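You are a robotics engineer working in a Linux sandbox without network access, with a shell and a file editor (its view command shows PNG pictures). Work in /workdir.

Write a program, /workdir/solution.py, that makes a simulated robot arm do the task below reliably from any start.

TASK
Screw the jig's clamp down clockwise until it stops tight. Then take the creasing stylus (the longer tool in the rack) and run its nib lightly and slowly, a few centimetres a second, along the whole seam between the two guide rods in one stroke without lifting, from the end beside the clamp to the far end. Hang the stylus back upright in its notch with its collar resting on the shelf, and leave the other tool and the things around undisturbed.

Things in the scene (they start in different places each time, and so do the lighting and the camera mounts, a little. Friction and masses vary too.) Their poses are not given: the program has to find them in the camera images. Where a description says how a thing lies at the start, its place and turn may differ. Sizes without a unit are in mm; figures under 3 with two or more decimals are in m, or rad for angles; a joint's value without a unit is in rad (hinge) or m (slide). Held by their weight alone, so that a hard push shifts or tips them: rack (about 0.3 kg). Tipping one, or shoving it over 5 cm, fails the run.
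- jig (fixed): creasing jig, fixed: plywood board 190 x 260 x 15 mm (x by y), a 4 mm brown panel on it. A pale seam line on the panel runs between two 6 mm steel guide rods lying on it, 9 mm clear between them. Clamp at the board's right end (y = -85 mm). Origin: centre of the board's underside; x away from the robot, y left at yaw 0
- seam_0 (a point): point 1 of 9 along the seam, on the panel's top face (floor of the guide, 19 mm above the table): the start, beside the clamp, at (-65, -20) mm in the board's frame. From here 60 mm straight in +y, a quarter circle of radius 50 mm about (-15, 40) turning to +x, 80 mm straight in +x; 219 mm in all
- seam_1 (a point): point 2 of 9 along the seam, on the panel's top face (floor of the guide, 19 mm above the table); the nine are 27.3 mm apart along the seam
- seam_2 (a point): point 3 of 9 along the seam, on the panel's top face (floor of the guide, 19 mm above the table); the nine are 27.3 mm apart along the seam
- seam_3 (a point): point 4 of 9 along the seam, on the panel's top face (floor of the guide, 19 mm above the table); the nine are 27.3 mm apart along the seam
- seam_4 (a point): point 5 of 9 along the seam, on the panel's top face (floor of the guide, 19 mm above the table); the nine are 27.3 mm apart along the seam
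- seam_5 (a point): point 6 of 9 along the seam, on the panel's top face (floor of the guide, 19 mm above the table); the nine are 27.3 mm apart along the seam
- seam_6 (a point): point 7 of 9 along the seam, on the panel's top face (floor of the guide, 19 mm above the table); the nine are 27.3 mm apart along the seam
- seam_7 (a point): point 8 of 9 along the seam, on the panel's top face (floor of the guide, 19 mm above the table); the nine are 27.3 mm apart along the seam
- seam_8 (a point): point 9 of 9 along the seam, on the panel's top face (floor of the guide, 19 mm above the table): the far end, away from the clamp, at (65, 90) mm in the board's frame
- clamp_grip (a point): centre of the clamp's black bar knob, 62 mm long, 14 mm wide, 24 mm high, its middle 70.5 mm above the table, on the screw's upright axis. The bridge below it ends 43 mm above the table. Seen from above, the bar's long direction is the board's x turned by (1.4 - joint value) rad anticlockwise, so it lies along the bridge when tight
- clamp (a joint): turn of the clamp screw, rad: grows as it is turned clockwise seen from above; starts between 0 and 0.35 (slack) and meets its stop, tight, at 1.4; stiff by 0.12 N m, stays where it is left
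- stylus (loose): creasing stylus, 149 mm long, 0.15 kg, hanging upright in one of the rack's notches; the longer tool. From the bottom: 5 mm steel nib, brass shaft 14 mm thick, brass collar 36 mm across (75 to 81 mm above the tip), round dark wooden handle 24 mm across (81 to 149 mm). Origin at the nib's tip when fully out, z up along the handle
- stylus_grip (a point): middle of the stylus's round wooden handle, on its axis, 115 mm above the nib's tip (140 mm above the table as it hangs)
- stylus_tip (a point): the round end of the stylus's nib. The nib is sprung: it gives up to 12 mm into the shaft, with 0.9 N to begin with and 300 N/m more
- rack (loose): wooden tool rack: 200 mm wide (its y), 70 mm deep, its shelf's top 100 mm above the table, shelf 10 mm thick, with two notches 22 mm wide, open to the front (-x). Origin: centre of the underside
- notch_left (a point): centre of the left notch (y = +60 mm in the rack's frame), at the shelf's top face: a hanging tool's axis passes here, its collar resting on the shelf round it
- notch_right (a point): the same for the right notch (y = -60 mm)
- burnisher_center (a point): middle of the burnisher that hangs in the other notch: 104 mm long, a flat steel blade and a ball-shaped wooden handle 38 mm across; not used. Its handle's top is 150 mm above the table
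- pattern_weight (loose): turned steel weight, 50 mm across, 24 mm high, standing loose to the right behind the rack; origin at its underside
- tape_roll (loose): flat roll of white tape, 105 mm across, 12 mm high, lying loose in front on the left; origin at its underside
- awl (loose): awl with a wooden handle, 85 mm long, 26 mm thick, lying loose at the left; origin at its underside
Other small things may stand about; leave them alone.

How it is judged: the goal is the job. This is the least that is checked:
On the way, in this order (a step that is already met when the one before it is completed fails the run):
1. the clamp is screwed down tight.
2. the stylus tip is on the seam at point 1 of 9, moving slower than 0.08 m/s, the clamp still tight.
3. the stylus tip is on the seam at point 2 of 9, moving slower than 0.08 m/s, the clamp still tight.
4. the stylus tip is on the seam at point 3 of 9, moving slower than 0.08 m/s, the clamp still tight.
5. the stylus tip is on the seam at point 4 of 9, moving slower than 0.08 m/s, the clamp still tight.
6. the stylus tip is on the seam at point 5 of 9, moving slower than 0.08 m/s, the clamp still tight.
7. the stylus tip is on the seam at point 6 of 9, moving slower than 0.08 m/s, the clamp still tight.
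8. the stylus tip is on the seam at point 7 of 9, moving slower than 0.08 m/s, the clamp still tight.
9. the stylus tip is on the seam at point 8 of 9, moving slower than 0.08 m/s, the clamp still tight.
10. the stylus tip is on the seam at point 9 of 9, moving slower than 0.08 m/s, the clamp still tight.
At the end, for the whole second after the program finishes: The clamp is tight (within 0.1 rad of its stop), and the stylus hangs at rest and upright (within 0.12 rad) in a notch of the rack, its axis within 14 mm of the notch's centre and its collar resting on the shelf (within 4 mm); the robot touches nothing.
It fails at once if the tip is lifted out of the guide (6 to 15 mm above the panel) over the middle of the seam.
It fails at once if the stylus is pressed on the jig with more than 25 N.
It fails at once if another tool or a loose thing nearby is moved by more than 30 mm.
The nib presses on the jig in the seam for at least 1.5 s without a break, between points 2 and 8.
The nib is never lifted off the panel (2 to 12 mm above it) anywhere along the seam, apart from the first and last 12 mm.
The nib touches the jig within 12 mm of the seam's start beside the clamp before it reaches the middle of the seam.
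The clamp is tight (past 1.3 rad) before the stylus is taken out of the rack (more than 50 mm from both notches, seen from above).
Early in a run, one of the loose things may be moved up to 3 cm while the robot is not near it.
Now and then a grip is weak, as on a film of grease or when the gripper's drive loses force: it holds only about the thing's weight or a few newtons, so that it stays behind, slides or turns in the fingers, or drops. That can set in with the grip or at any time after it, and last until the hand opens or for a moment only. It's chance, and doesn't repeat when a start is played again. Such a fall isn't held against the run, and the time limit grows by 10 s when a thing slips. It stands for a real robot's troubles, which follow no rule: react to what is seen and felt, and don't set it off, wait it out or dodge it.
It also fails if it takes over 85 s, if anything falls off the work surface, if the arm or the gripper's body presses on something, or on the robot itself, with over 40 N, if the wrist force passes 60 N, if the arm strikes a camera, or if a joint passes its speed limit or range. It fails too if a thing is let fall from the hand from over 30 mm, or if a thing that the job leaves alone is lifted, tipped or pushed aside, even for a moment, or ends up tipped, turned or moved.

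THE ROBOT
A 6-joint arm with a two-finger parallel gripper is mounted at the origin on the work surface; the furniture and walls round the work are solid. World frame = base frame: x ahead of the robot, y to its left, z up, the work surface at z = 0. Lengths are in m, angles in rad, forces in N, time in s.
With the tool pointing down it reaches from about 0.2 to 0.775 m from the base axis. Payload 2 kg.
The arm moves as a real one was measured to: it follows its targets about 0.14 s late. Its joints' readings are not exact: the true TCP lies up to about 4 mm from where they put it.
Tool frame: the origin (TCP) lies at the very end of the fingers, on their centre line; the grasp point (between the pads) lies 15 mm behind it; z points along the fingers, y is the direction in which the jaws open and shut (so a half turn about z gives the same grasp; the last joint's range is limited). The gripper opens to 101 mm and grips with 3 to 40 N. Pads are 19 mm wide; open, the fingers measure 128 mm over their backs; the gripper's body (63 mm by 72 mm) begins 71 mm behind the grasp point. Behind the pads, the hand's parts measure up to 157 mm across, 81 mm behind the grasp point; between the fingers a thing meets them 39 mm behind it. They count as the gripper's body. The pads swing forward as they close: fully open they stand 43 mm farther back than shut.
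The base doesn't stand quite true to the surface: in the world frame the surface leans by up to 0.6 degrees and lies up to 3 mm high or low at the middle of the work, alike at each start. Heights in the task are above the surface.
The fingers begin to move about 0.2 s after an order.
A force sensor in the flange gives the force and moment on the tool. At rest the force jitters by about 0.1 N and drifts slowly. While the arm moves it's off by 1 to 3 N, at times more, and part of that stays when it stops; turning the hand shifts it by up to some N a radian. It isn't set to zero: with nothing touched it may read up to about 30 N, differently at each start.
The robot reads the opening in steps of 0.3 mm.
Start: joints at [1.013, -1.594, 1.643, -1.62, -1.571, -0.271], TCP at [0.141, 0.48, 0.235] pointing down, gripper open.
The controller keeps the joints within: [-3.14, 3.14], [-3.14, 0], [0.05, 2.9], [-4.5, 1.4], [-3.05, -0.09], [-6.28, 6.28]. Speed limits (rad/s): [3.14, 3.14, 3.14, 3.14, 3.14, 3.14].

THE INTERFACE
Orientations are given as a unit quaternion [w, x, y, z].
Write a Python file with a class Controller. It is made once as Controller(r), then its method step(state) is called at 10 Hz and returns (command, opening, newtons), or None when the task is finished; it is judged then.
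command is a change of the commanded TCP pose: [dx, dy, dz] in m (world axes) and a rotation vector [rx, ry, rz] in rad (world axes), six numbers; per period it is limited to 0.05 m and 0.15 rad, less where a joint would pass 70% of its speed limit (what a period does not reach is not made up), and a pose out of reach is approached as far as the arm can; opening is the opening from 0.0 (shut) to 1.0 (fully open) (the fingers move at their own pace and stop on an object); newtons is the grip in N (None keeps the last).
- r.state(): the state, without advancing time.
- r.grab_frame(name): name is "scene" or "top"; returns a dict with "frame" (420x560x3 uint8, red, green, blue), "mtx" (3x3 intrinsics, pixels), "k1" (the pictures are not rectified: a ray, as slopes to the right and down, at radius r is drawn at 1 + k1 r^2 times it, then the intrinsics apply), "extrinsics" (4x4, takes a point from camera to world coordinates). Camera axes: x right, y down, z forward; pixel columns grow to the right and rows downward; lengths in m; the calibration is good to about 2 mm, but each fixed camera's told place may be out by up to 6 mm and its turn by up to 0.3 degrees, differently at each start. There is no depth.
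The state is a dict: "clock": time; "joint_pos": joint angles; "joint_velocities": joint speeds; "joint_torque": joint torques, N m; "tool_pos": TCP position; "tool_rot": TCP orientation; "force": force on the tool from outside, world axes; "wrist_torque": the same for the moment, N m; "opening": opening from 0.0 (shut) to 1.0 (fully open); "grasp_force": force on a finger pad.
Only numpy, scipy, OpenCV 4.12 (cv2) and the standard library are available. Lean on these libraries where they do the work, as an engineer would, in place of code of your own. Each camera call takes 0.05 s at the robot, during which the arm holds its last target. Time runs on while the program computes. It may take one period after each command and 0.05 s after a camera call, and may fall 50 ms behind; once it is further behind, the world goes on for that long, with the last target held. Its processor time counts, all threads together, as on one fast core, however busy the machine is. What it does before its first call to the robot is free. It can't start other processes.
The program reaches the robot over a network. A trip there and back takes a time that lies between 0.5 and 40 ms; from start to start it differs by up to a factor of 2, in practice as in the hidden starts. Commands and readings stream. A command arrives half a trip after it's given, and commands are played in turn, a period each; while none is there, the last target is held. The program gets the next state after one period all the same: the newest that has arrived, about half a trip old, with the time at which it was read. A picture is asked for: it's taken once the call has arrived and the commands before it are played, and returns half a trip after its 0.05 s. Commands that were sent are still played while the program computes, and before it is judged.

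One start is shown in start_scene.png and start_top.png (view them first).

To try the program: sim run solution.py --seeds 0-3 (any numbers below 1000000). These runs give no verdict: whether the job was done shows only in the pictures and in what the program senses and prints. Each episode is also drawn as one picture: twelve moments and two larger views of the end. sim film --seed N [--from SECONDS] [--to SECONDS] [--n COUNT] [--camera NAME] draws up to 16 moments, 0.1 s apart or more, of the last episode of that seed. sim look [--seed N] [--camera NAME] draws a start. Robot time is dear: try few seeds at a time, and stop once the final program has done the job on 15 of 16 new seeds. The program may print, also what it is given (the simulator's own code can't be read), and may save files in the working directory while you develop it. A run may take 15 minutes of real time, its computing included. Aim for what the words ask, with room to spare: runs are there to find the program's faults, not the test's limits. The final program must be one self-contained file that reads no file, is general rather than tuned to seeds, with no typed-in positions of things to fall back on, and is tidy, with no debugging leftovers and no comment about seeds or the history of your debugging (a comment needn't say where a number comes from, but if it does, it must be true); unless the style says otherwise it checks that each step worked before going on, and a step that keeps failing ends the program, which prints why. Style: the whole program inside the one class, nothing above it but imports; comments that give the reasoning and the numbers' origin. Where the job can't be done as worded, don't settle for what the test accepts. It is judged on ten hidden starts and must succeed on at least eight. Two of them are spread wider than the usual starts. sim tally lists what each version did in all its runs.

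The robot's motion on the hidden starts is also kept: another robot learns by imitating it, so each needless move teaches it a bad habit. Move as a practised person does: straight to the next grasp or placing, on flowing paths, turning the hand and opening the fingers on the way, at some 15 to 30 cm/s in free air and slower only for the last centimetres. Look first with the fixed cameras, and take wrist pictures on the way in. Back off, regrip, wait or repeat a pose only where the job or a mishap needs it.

View /workdir/start_scene.png

View /workdir/start_top.png

```bash
cd /workdir; ls -la; sim --help; sim run --help; sim look --help; sim film --help; nproc; python3 -c "import numpy,scipy,cv2;print(numpy.__version__,scipy.__version__,cv2.__version__)"
```

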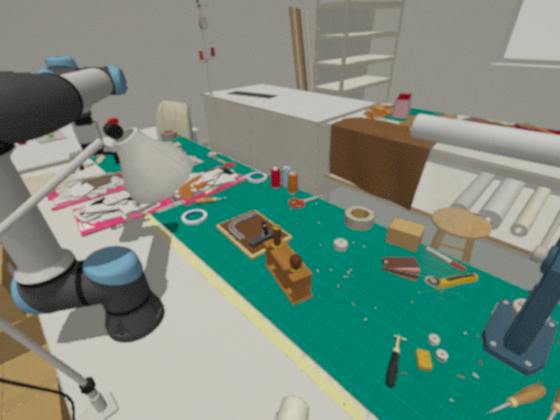

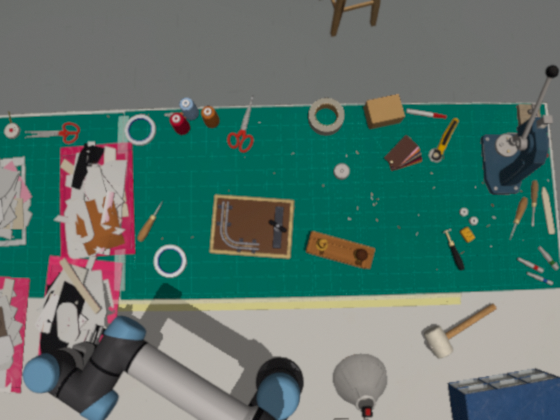

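```text
total 640
drwxr-xr-x  3 agent agent   4096 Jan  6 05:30 .
drwxr-xr-x 23 root  root    4096 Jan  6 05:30 ..
drwxr-xr-x  2 agent agent   4096 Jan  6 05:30 pics
-rw-r--r--  1 agent agent 359246 Jan  1  1970 start_scene.png
-rw-r--r--  1 agent agent 279330 Jan  1  1970 start_top.png
usage: sim [-h] {run,look,film,tally} ...

positional arguments:
  {run,look,film,tally}

options:
  -h, --help            show this help message and exit
usage: sim run [-h] [--seeds SEEDS] [--film] program

positional arguments:
  program

options:
  -h, --help     show this help message and exit
  --seeds SEEDS
  --film
usage: sim look [-h] [--seed SEED] [--camera CAMERA]

options:
  -h, --help       show this help message and exit
  --seed SEED
  --camera CAMERA
usage: sim film [-h] [--seed SEED] [--from START] [--to STOP] [--n N]
                [--camera CAMERA]

options:
  -h, --help       show this help message and exit
  --seed SEED
  --from START
  --to STOP
  --n N
  --camera CAMERA
4
2.3.5 1.16.1 4.12.0
```

```bash
cd /workdir; mkdir -p data; cat > grab.py <<'E'
import numpy as np, pickle, time, os
class Controller:
    def __init__(s,r):
        s.r=r
    def step(s,st):
        d={'state':st}
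        for n in('scene','top'):
            d[n]=[s.r.grab_frame(n) for i in range(2)]
        k=len(os.listdir('/workdir/data'))
        pickle.dump(d,open('/workdir/data/%d.pkl'%time.time_ns(),'wb'))
        print(st); print({n:{k:v for k,v in d[n][0].items() if k!='frame'} for n in ('scene','top')})
        return None
E
time sim run grab.py --seeds 0-1; ls data pics; sim tally
```

```text
seed 0: ran (1.57 s)
  peaks (forces smoothed over 0.04 s; joint_speed as a share of its limit): {'wrist_N': 0.02, 'joint_speed': 0.0}
  printed:
    {'clock': 0.0, 'joint_pos': array([ 1.012692, -1.5939  ,  1.643412, -1.6203  , -1.5708  , -0.27132 ]), 'joint_velocities': array([ 0.00173356, -0.00093367, -0.00312736, -0.00128783, -0.00272582,
           -0.00013928]), 'joint_torque': array([-1.08943559e-01, -2.11087186e+01, -2.25281477e+01, -2.41554525e+00,
           -1.77681206e-03,  3.68532326e-03]), 'tool_pos': array([0.14143168, 0.47956891, 0.23498797]), 'tool_rot': array([ 3.22007000e-06,  8.00896171e-01,  5.98803243e-01, -3.21529726e-06]), 'force': array([ 3.07219387,  5.07318962, -8.44454603]), 'wrist_torque': array([ 0.12950787, -0.17484055, -0.05690027]), 'grasp_force': 0.0, 'opening': 0.9996329365079366}
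    {'scene': {'mtx': array([[298.95469391,   0.        , 279.22753571],
           [  0.        , 298.95469391, 212.62613008],
           [  0.        ,   0.        ,   1.        ]]), 'k1': 0.013484564351798678, 'extrinsics': array([[ 0.74087273, -0.38837926,  0.54796821, -0.06108405],
           [-0.67108641, -0.394773  ,  0.62753271, -0.70523944],
           [-0.02739764, -0.83265589, -0.5531126 ,  0.69665223],
           [ 0.        ,  0.        ,  0.        ,  1.        ]])}, 'top': {'mtx': array([[506.57710346,   0.        , 284.7840484 ],
           [  0.        , 506.57710346, 210.13516909],
           [  0.        ,   0.        ,   1.        ]]), 'k1': -0.11556779298083715, 'extrinsics': array([[ 0.00266168, -0.99226266,  0.12412788,  0.36011195],
           [-0.99997329, -0.00348606, -0.00642463,  0.00308974],
           [ 0.00680763, -0.12410747, -0.99224543,  1.61283656],
           [ 0.        ,  0.        ,  0.        ,  1.        ]])}}
seed 1: ran (1.56 s)
  peaks (forces smoothed over 0.04 s; joint_speed as a share of its limit): {'wrist_N': 0.02, 'joint_speed': 0.0}
  printed:
    {'clock': 0.0, 'joint_pos': array([ 1.012704, -1.5939  ,  1.6434  , -1.620312, -1.5708  , -0.271296]), 'joint_velocities': array([-4.81745377e-04,  6.27969881e-04, -2.65487364e-03, -8.78788880e-05,
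            3.43868720e-03,  2.65593300e-03]), 'joint_torque': array([-1.06972510e-01, -2.11206375e+01, -2.25236491e+01, -2.41419542e+00,
            8.26721832e-03,  8.51385585e-03]), 'tool_pos': array([0.14143028, 0.4795776 , 0.23499507]), 'tool_rot': array([-1.12713253e-06,  8.00899764e-01,  5.98798437e-01,  7.96963115e-06]), 'force': array([ 0.52574079, -5.4293156 , -2.19353732]), 'wrist_torque': array([-0.04894737,  0.02372663, -0.05327133]), 'grasp_force': 0.0, 'opening': 0.9996329365079366}
    {'scene': {'mtx': array([[298.95469391,   0.        , 279.22753571],
           [  0.        , 298.95469391, 212.62613008],
           [  0.        ,   0.        ,   1.        ]]), 'k1': 0.013484564351798678, 'extrinsics': array([[ 0.74463819, -0.36867227,  0.55641237, -0.04490287],
           [-0.66746339, -0.40808651,  0.62286276, -0.68684151],
           [-0.00256784, -0.83519229, -0.54995204,  0.69916553],
           [ 0.        ,  0.        ,  0.        ,  1.        ]])}, 'top': {'mtx': array([[506.57710346,   0.        , 284.7840484 ],
           [  0.        , 506.57710346, 210.13516909],
           [  0.        ,   0.        ,   1.        ]]), 'k1': -0.11556779298083715, 'extrinsics': array([[-0.01919224, -0.99450736,  0.10289202,  0.35987084],
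           [-0.99978119,  0.01823326, -0.01025283, -0.00762337],
           [ 0.00832045, -0.10306628, -0.99463969,  1.60840779],
           [ 0.        ,  0.        ,  0.        ,  1.        ]])}}
2 run
data:
1799213427001700016.pkl
1799213427036770031.pkl

pics:
version 1, grab.py: 2 runs, on seeds 0-1; peak wrist force 0 N, highest fall 0 mm, largest shift of a thing to be left alone 0 mm
The program as it stands hasn't run.

real	0m6.606s
user	0m0.025s
sys	0m0.005s
```

```bash
cd /workdir; sed -i '/print/d' grab.py; sim run grab.py --seeds 2-23 | tail -3; cd data; i=0; for f in $(ls | sort); do mv $f s$i.pk; i=$((i+1)); done; ls; cd ..; ls pics
cat > v.py <<'E'
import pickle,cv2,numpy as np
T=[];S=[]
for i in range(12):
    d=pickle.load(open(f'data/s{i}.pk','rb'))
    T.append(cv2.resize(d['top'][0]['frame'][150:310,170:410,::-1],None,fx=2.5,fy=2.5,interpolation=cv2.INTER_CUBIC))
    S.append(cv2.resize(d['scene'][0]['frame'][180:330,180:380,::-1],None,fx=3,fy=3,interpolation=cv2.INTER_CUBIC))
g=lambda L:np.vstack([np.hstack(L[i:i+3]) for i in range(0,12,3)])
cv2.imwrite('t.png',g(T));cv2.imwrite('s.png',g(S))
print(np.std(d['top'][0]['frame'].astype(float)-d['top'][1]['frame']))
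E
python3 v.py
```

View /workdir/t.png

View /workdir/s.png

```text
seed 23: ran (1.55 s)
  peaks (forces smoothed over 0.04 s; joint_speed as a share of its limit): {'wrist_N': 0.02, 'joint_speed': 0.0}
22 run
s0.pk
s1.pk
s10.pk
s11.pk
s12.pk
s13.pk
s14.pk
s15.pk
s16.pk
s17.pk
s18.pk
s19.pk
s2.pk
s20.pk
s21.pk
s22.pk
s23.pk
s3.pk
s4.pk
s5.pk
s6.pk
s7.pk
s8.pk
s9.pk
0.950543086336327
```

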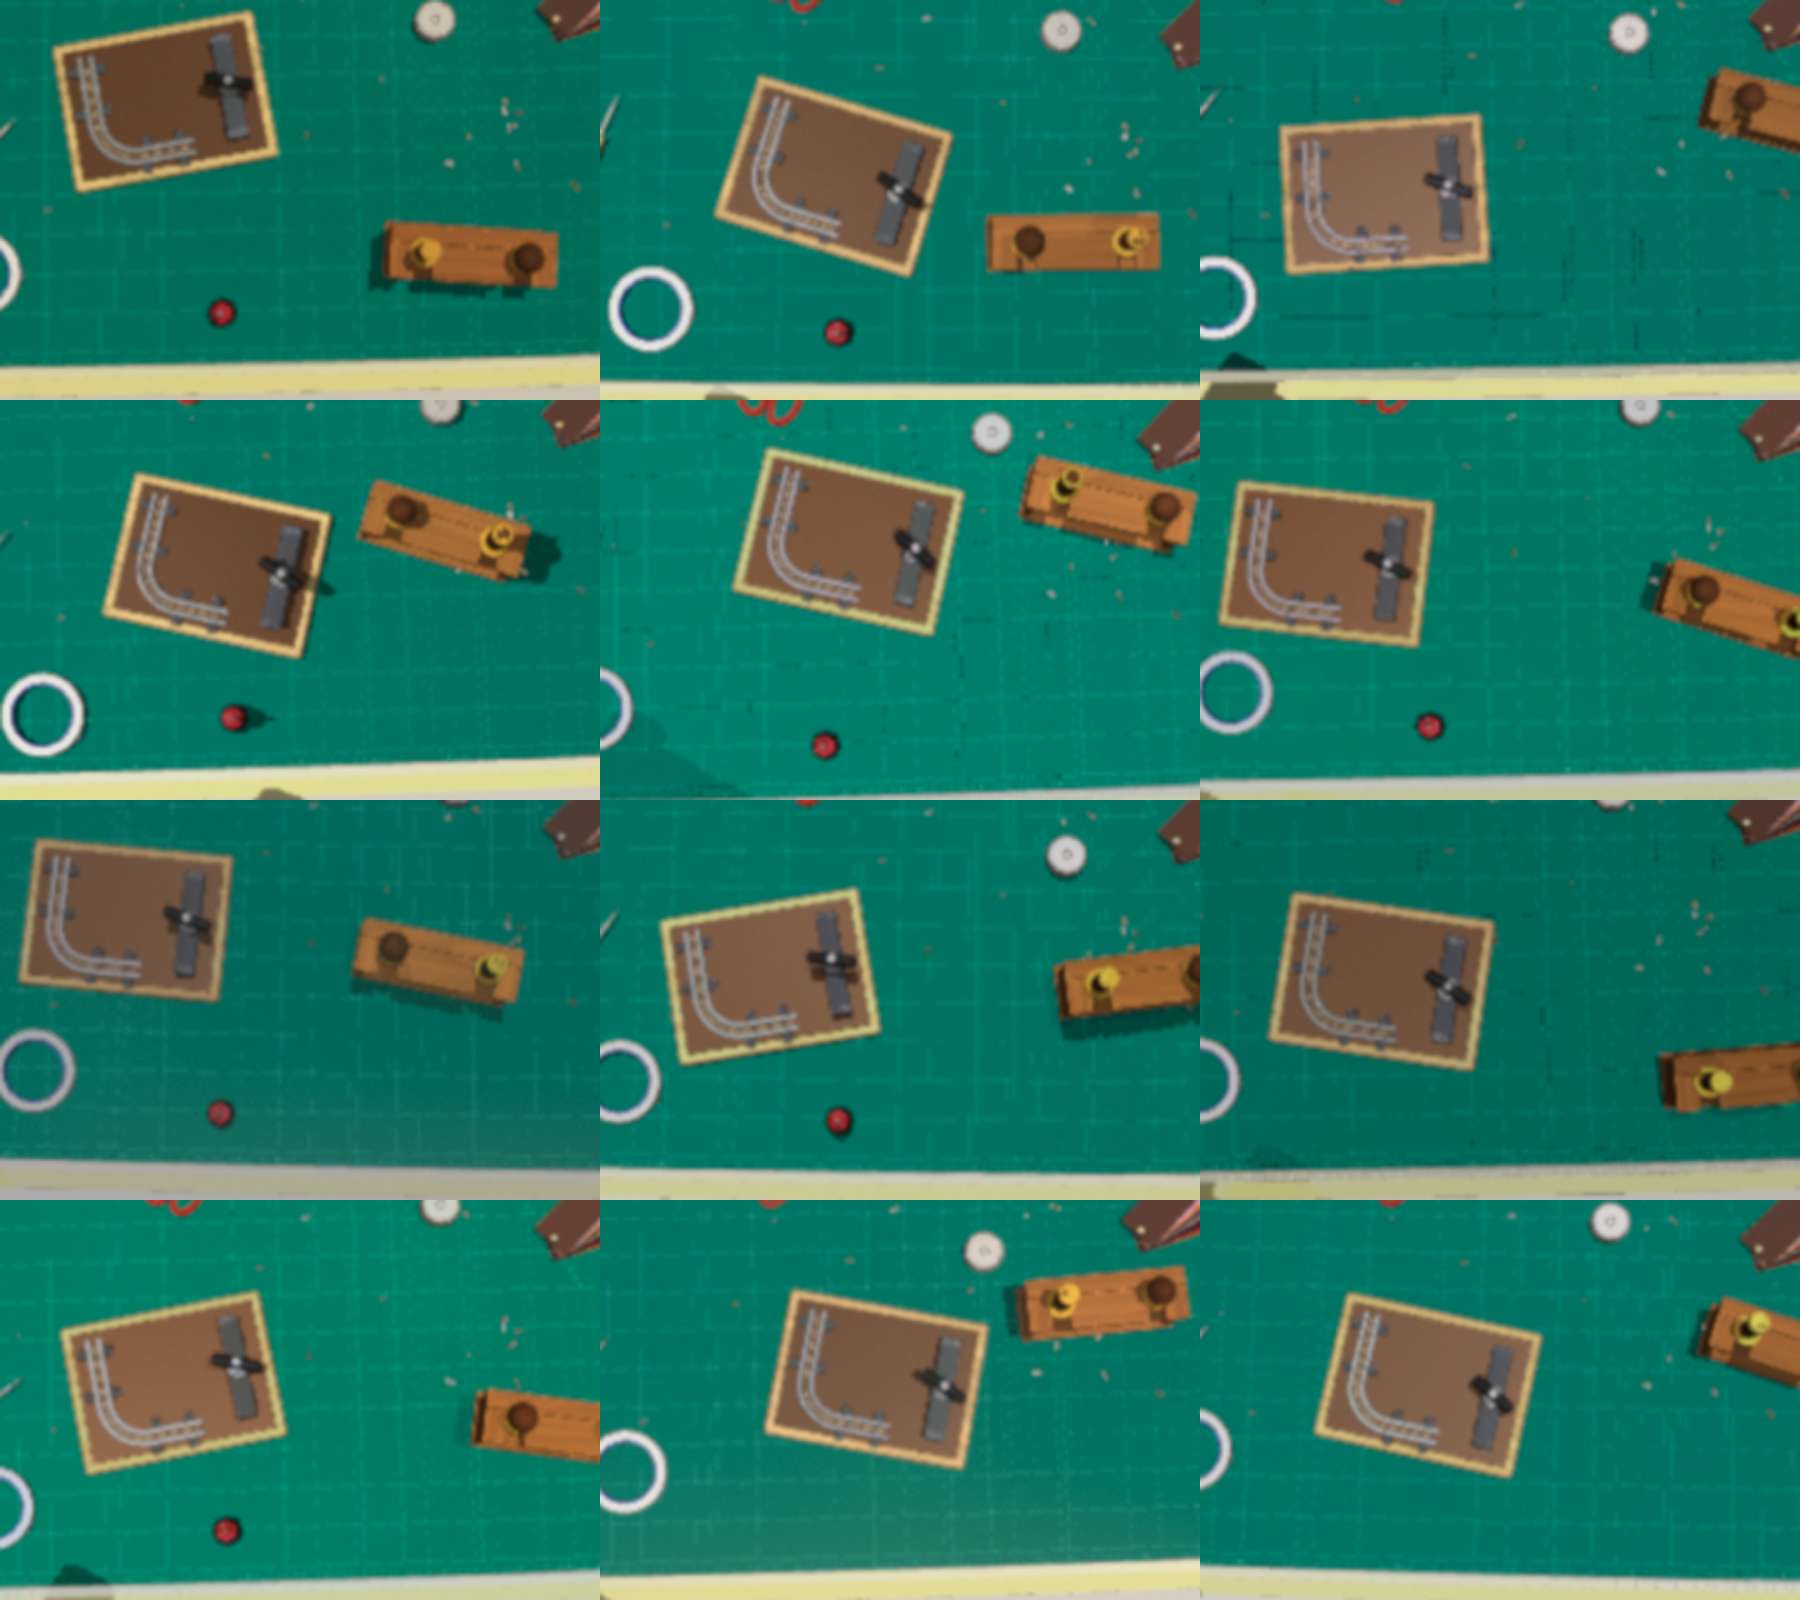

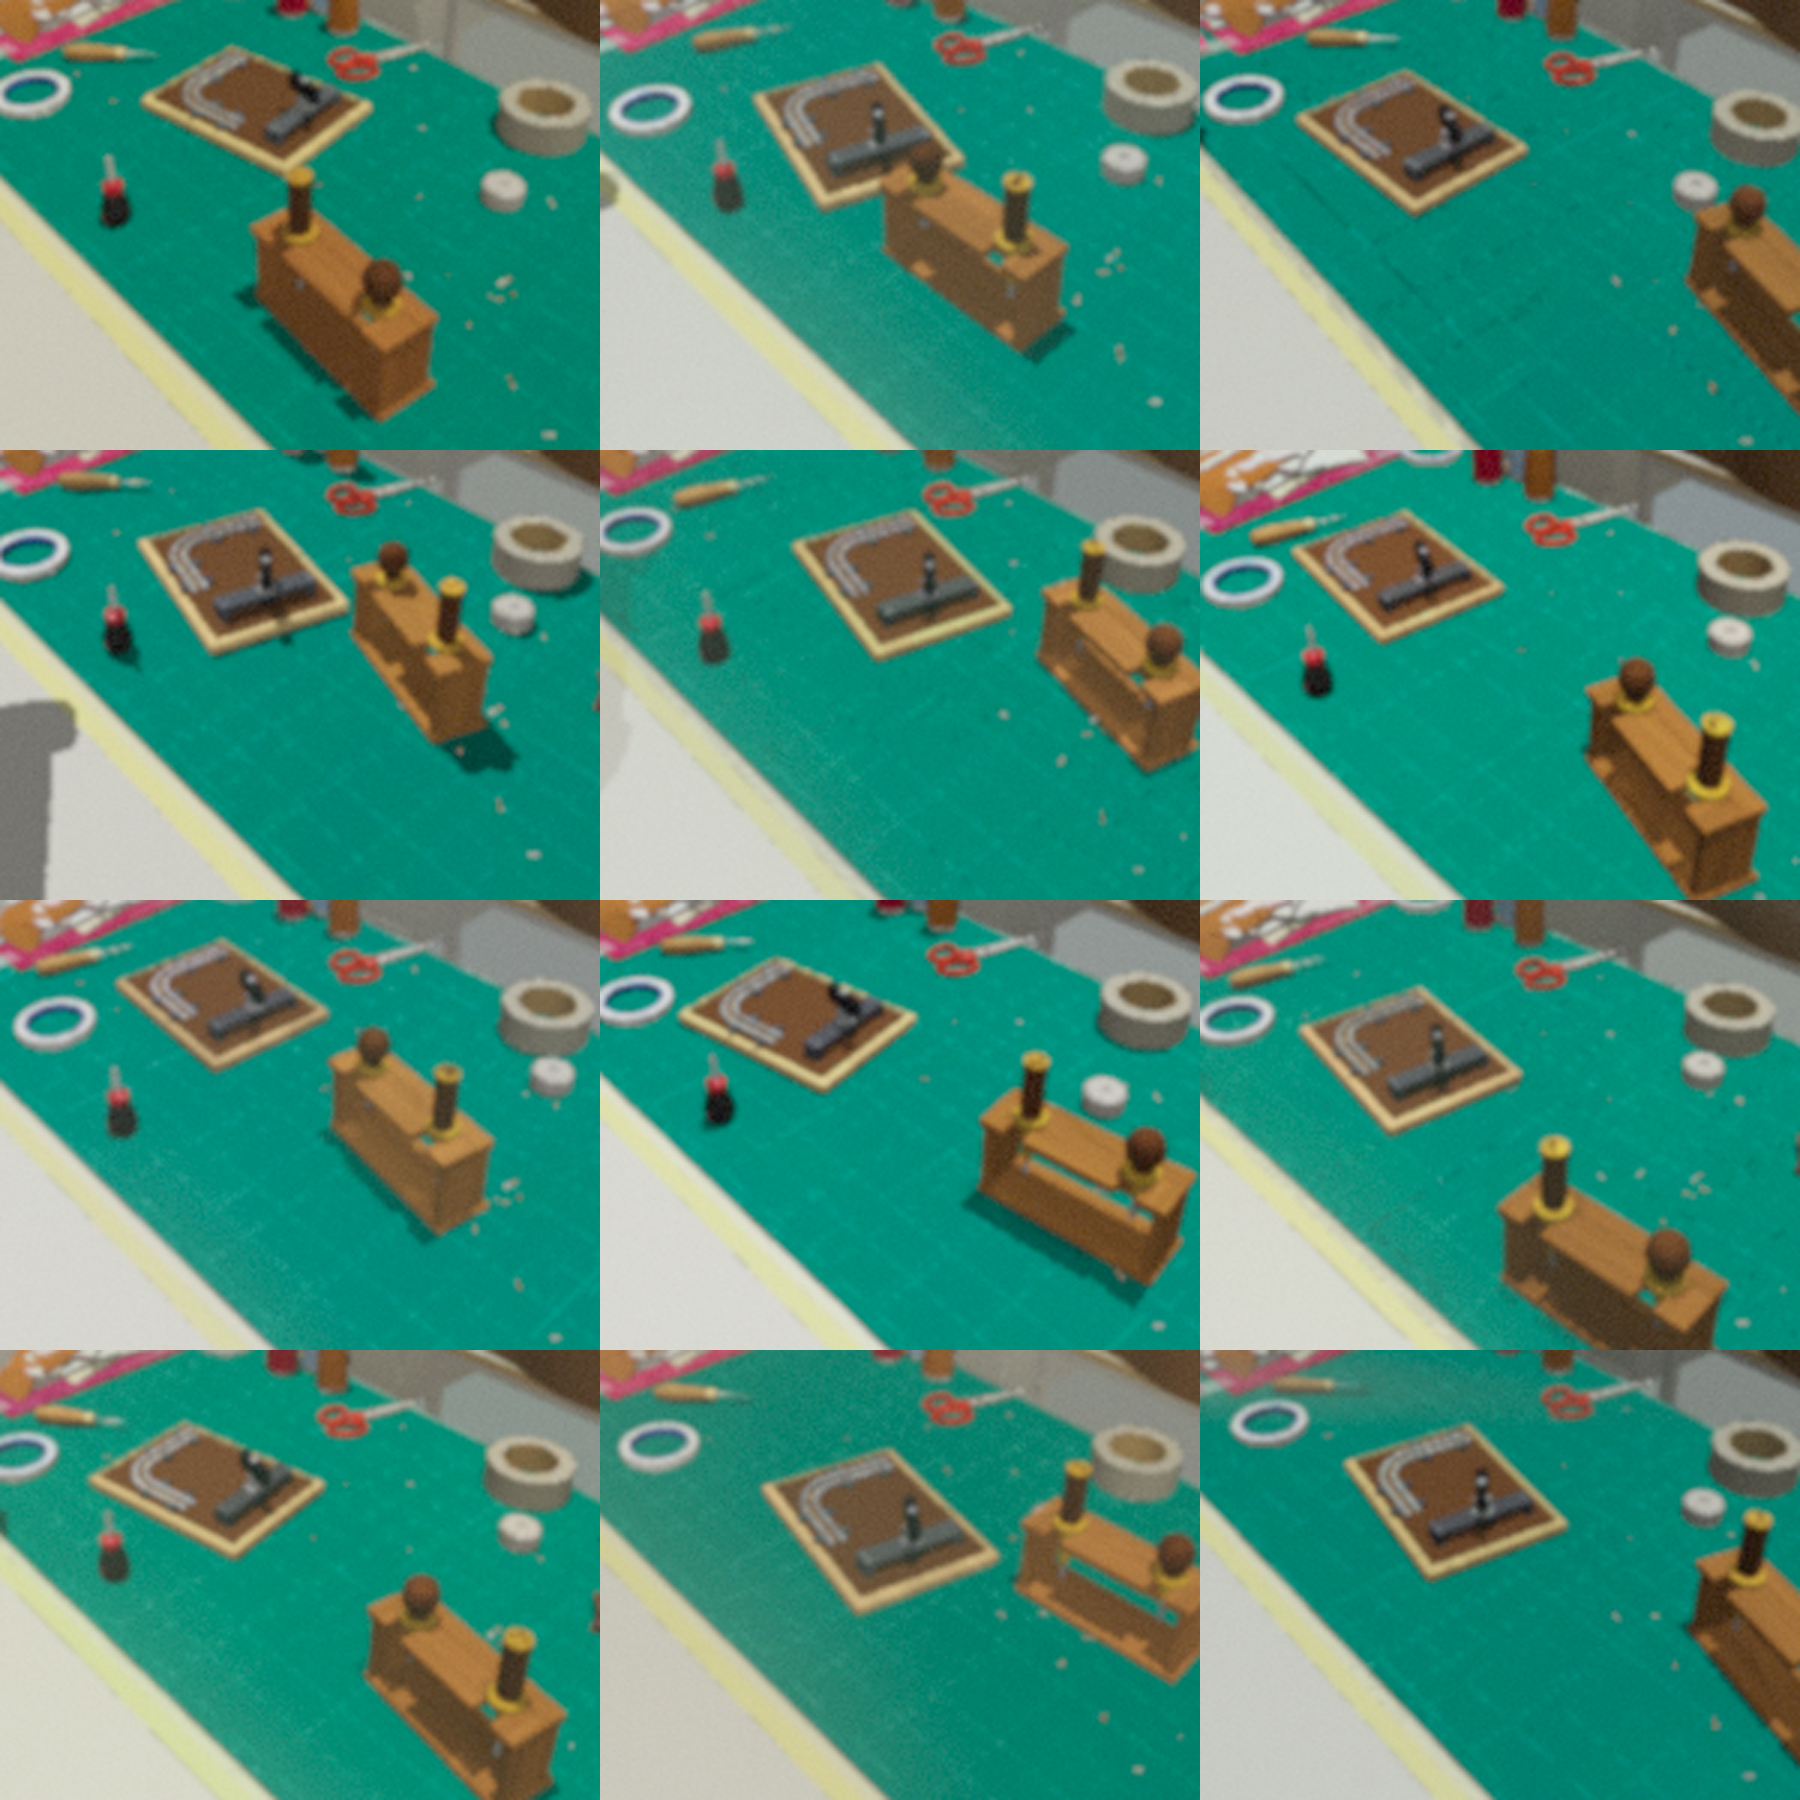

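```bash
cd /workdir; sim look --seed 7; sim look --seed 7 --camera foo; ls pics; cat > v2.py <<'E'
import pickle,cv2,numpy as np
L=[]
for i,(x,y) in [(7,(330,250)),(10,(340,250)),(4,(350,245)),(0,(280,280)),(5,(370,290)),(1,(305,260))]:
    d=pickle.load(open(f'data/s{i}.pk','rb'))
    f=(d['scene'][0]['frame'].astype(float)+d['scene'][1]['frame'])/2
    f=(255*(f/255)**0.8).astype(np.uint8)
    L.append(cv2.resize(f[y-48:y+48,x-48:x+48,::-1],None,fx=6,fy=6,interpolation=cv2.INTER_LANCZOS4))
cv2.imwrite('s.png',np.vstack([np.hstack(L[:3]),np.hstack(L[3:])]))
E
python3 v2.py
```

View /workdir/s.png

```text
picture: /workdir/pics/look_1.png
look_1.png
refused: cameras: scene, top
```

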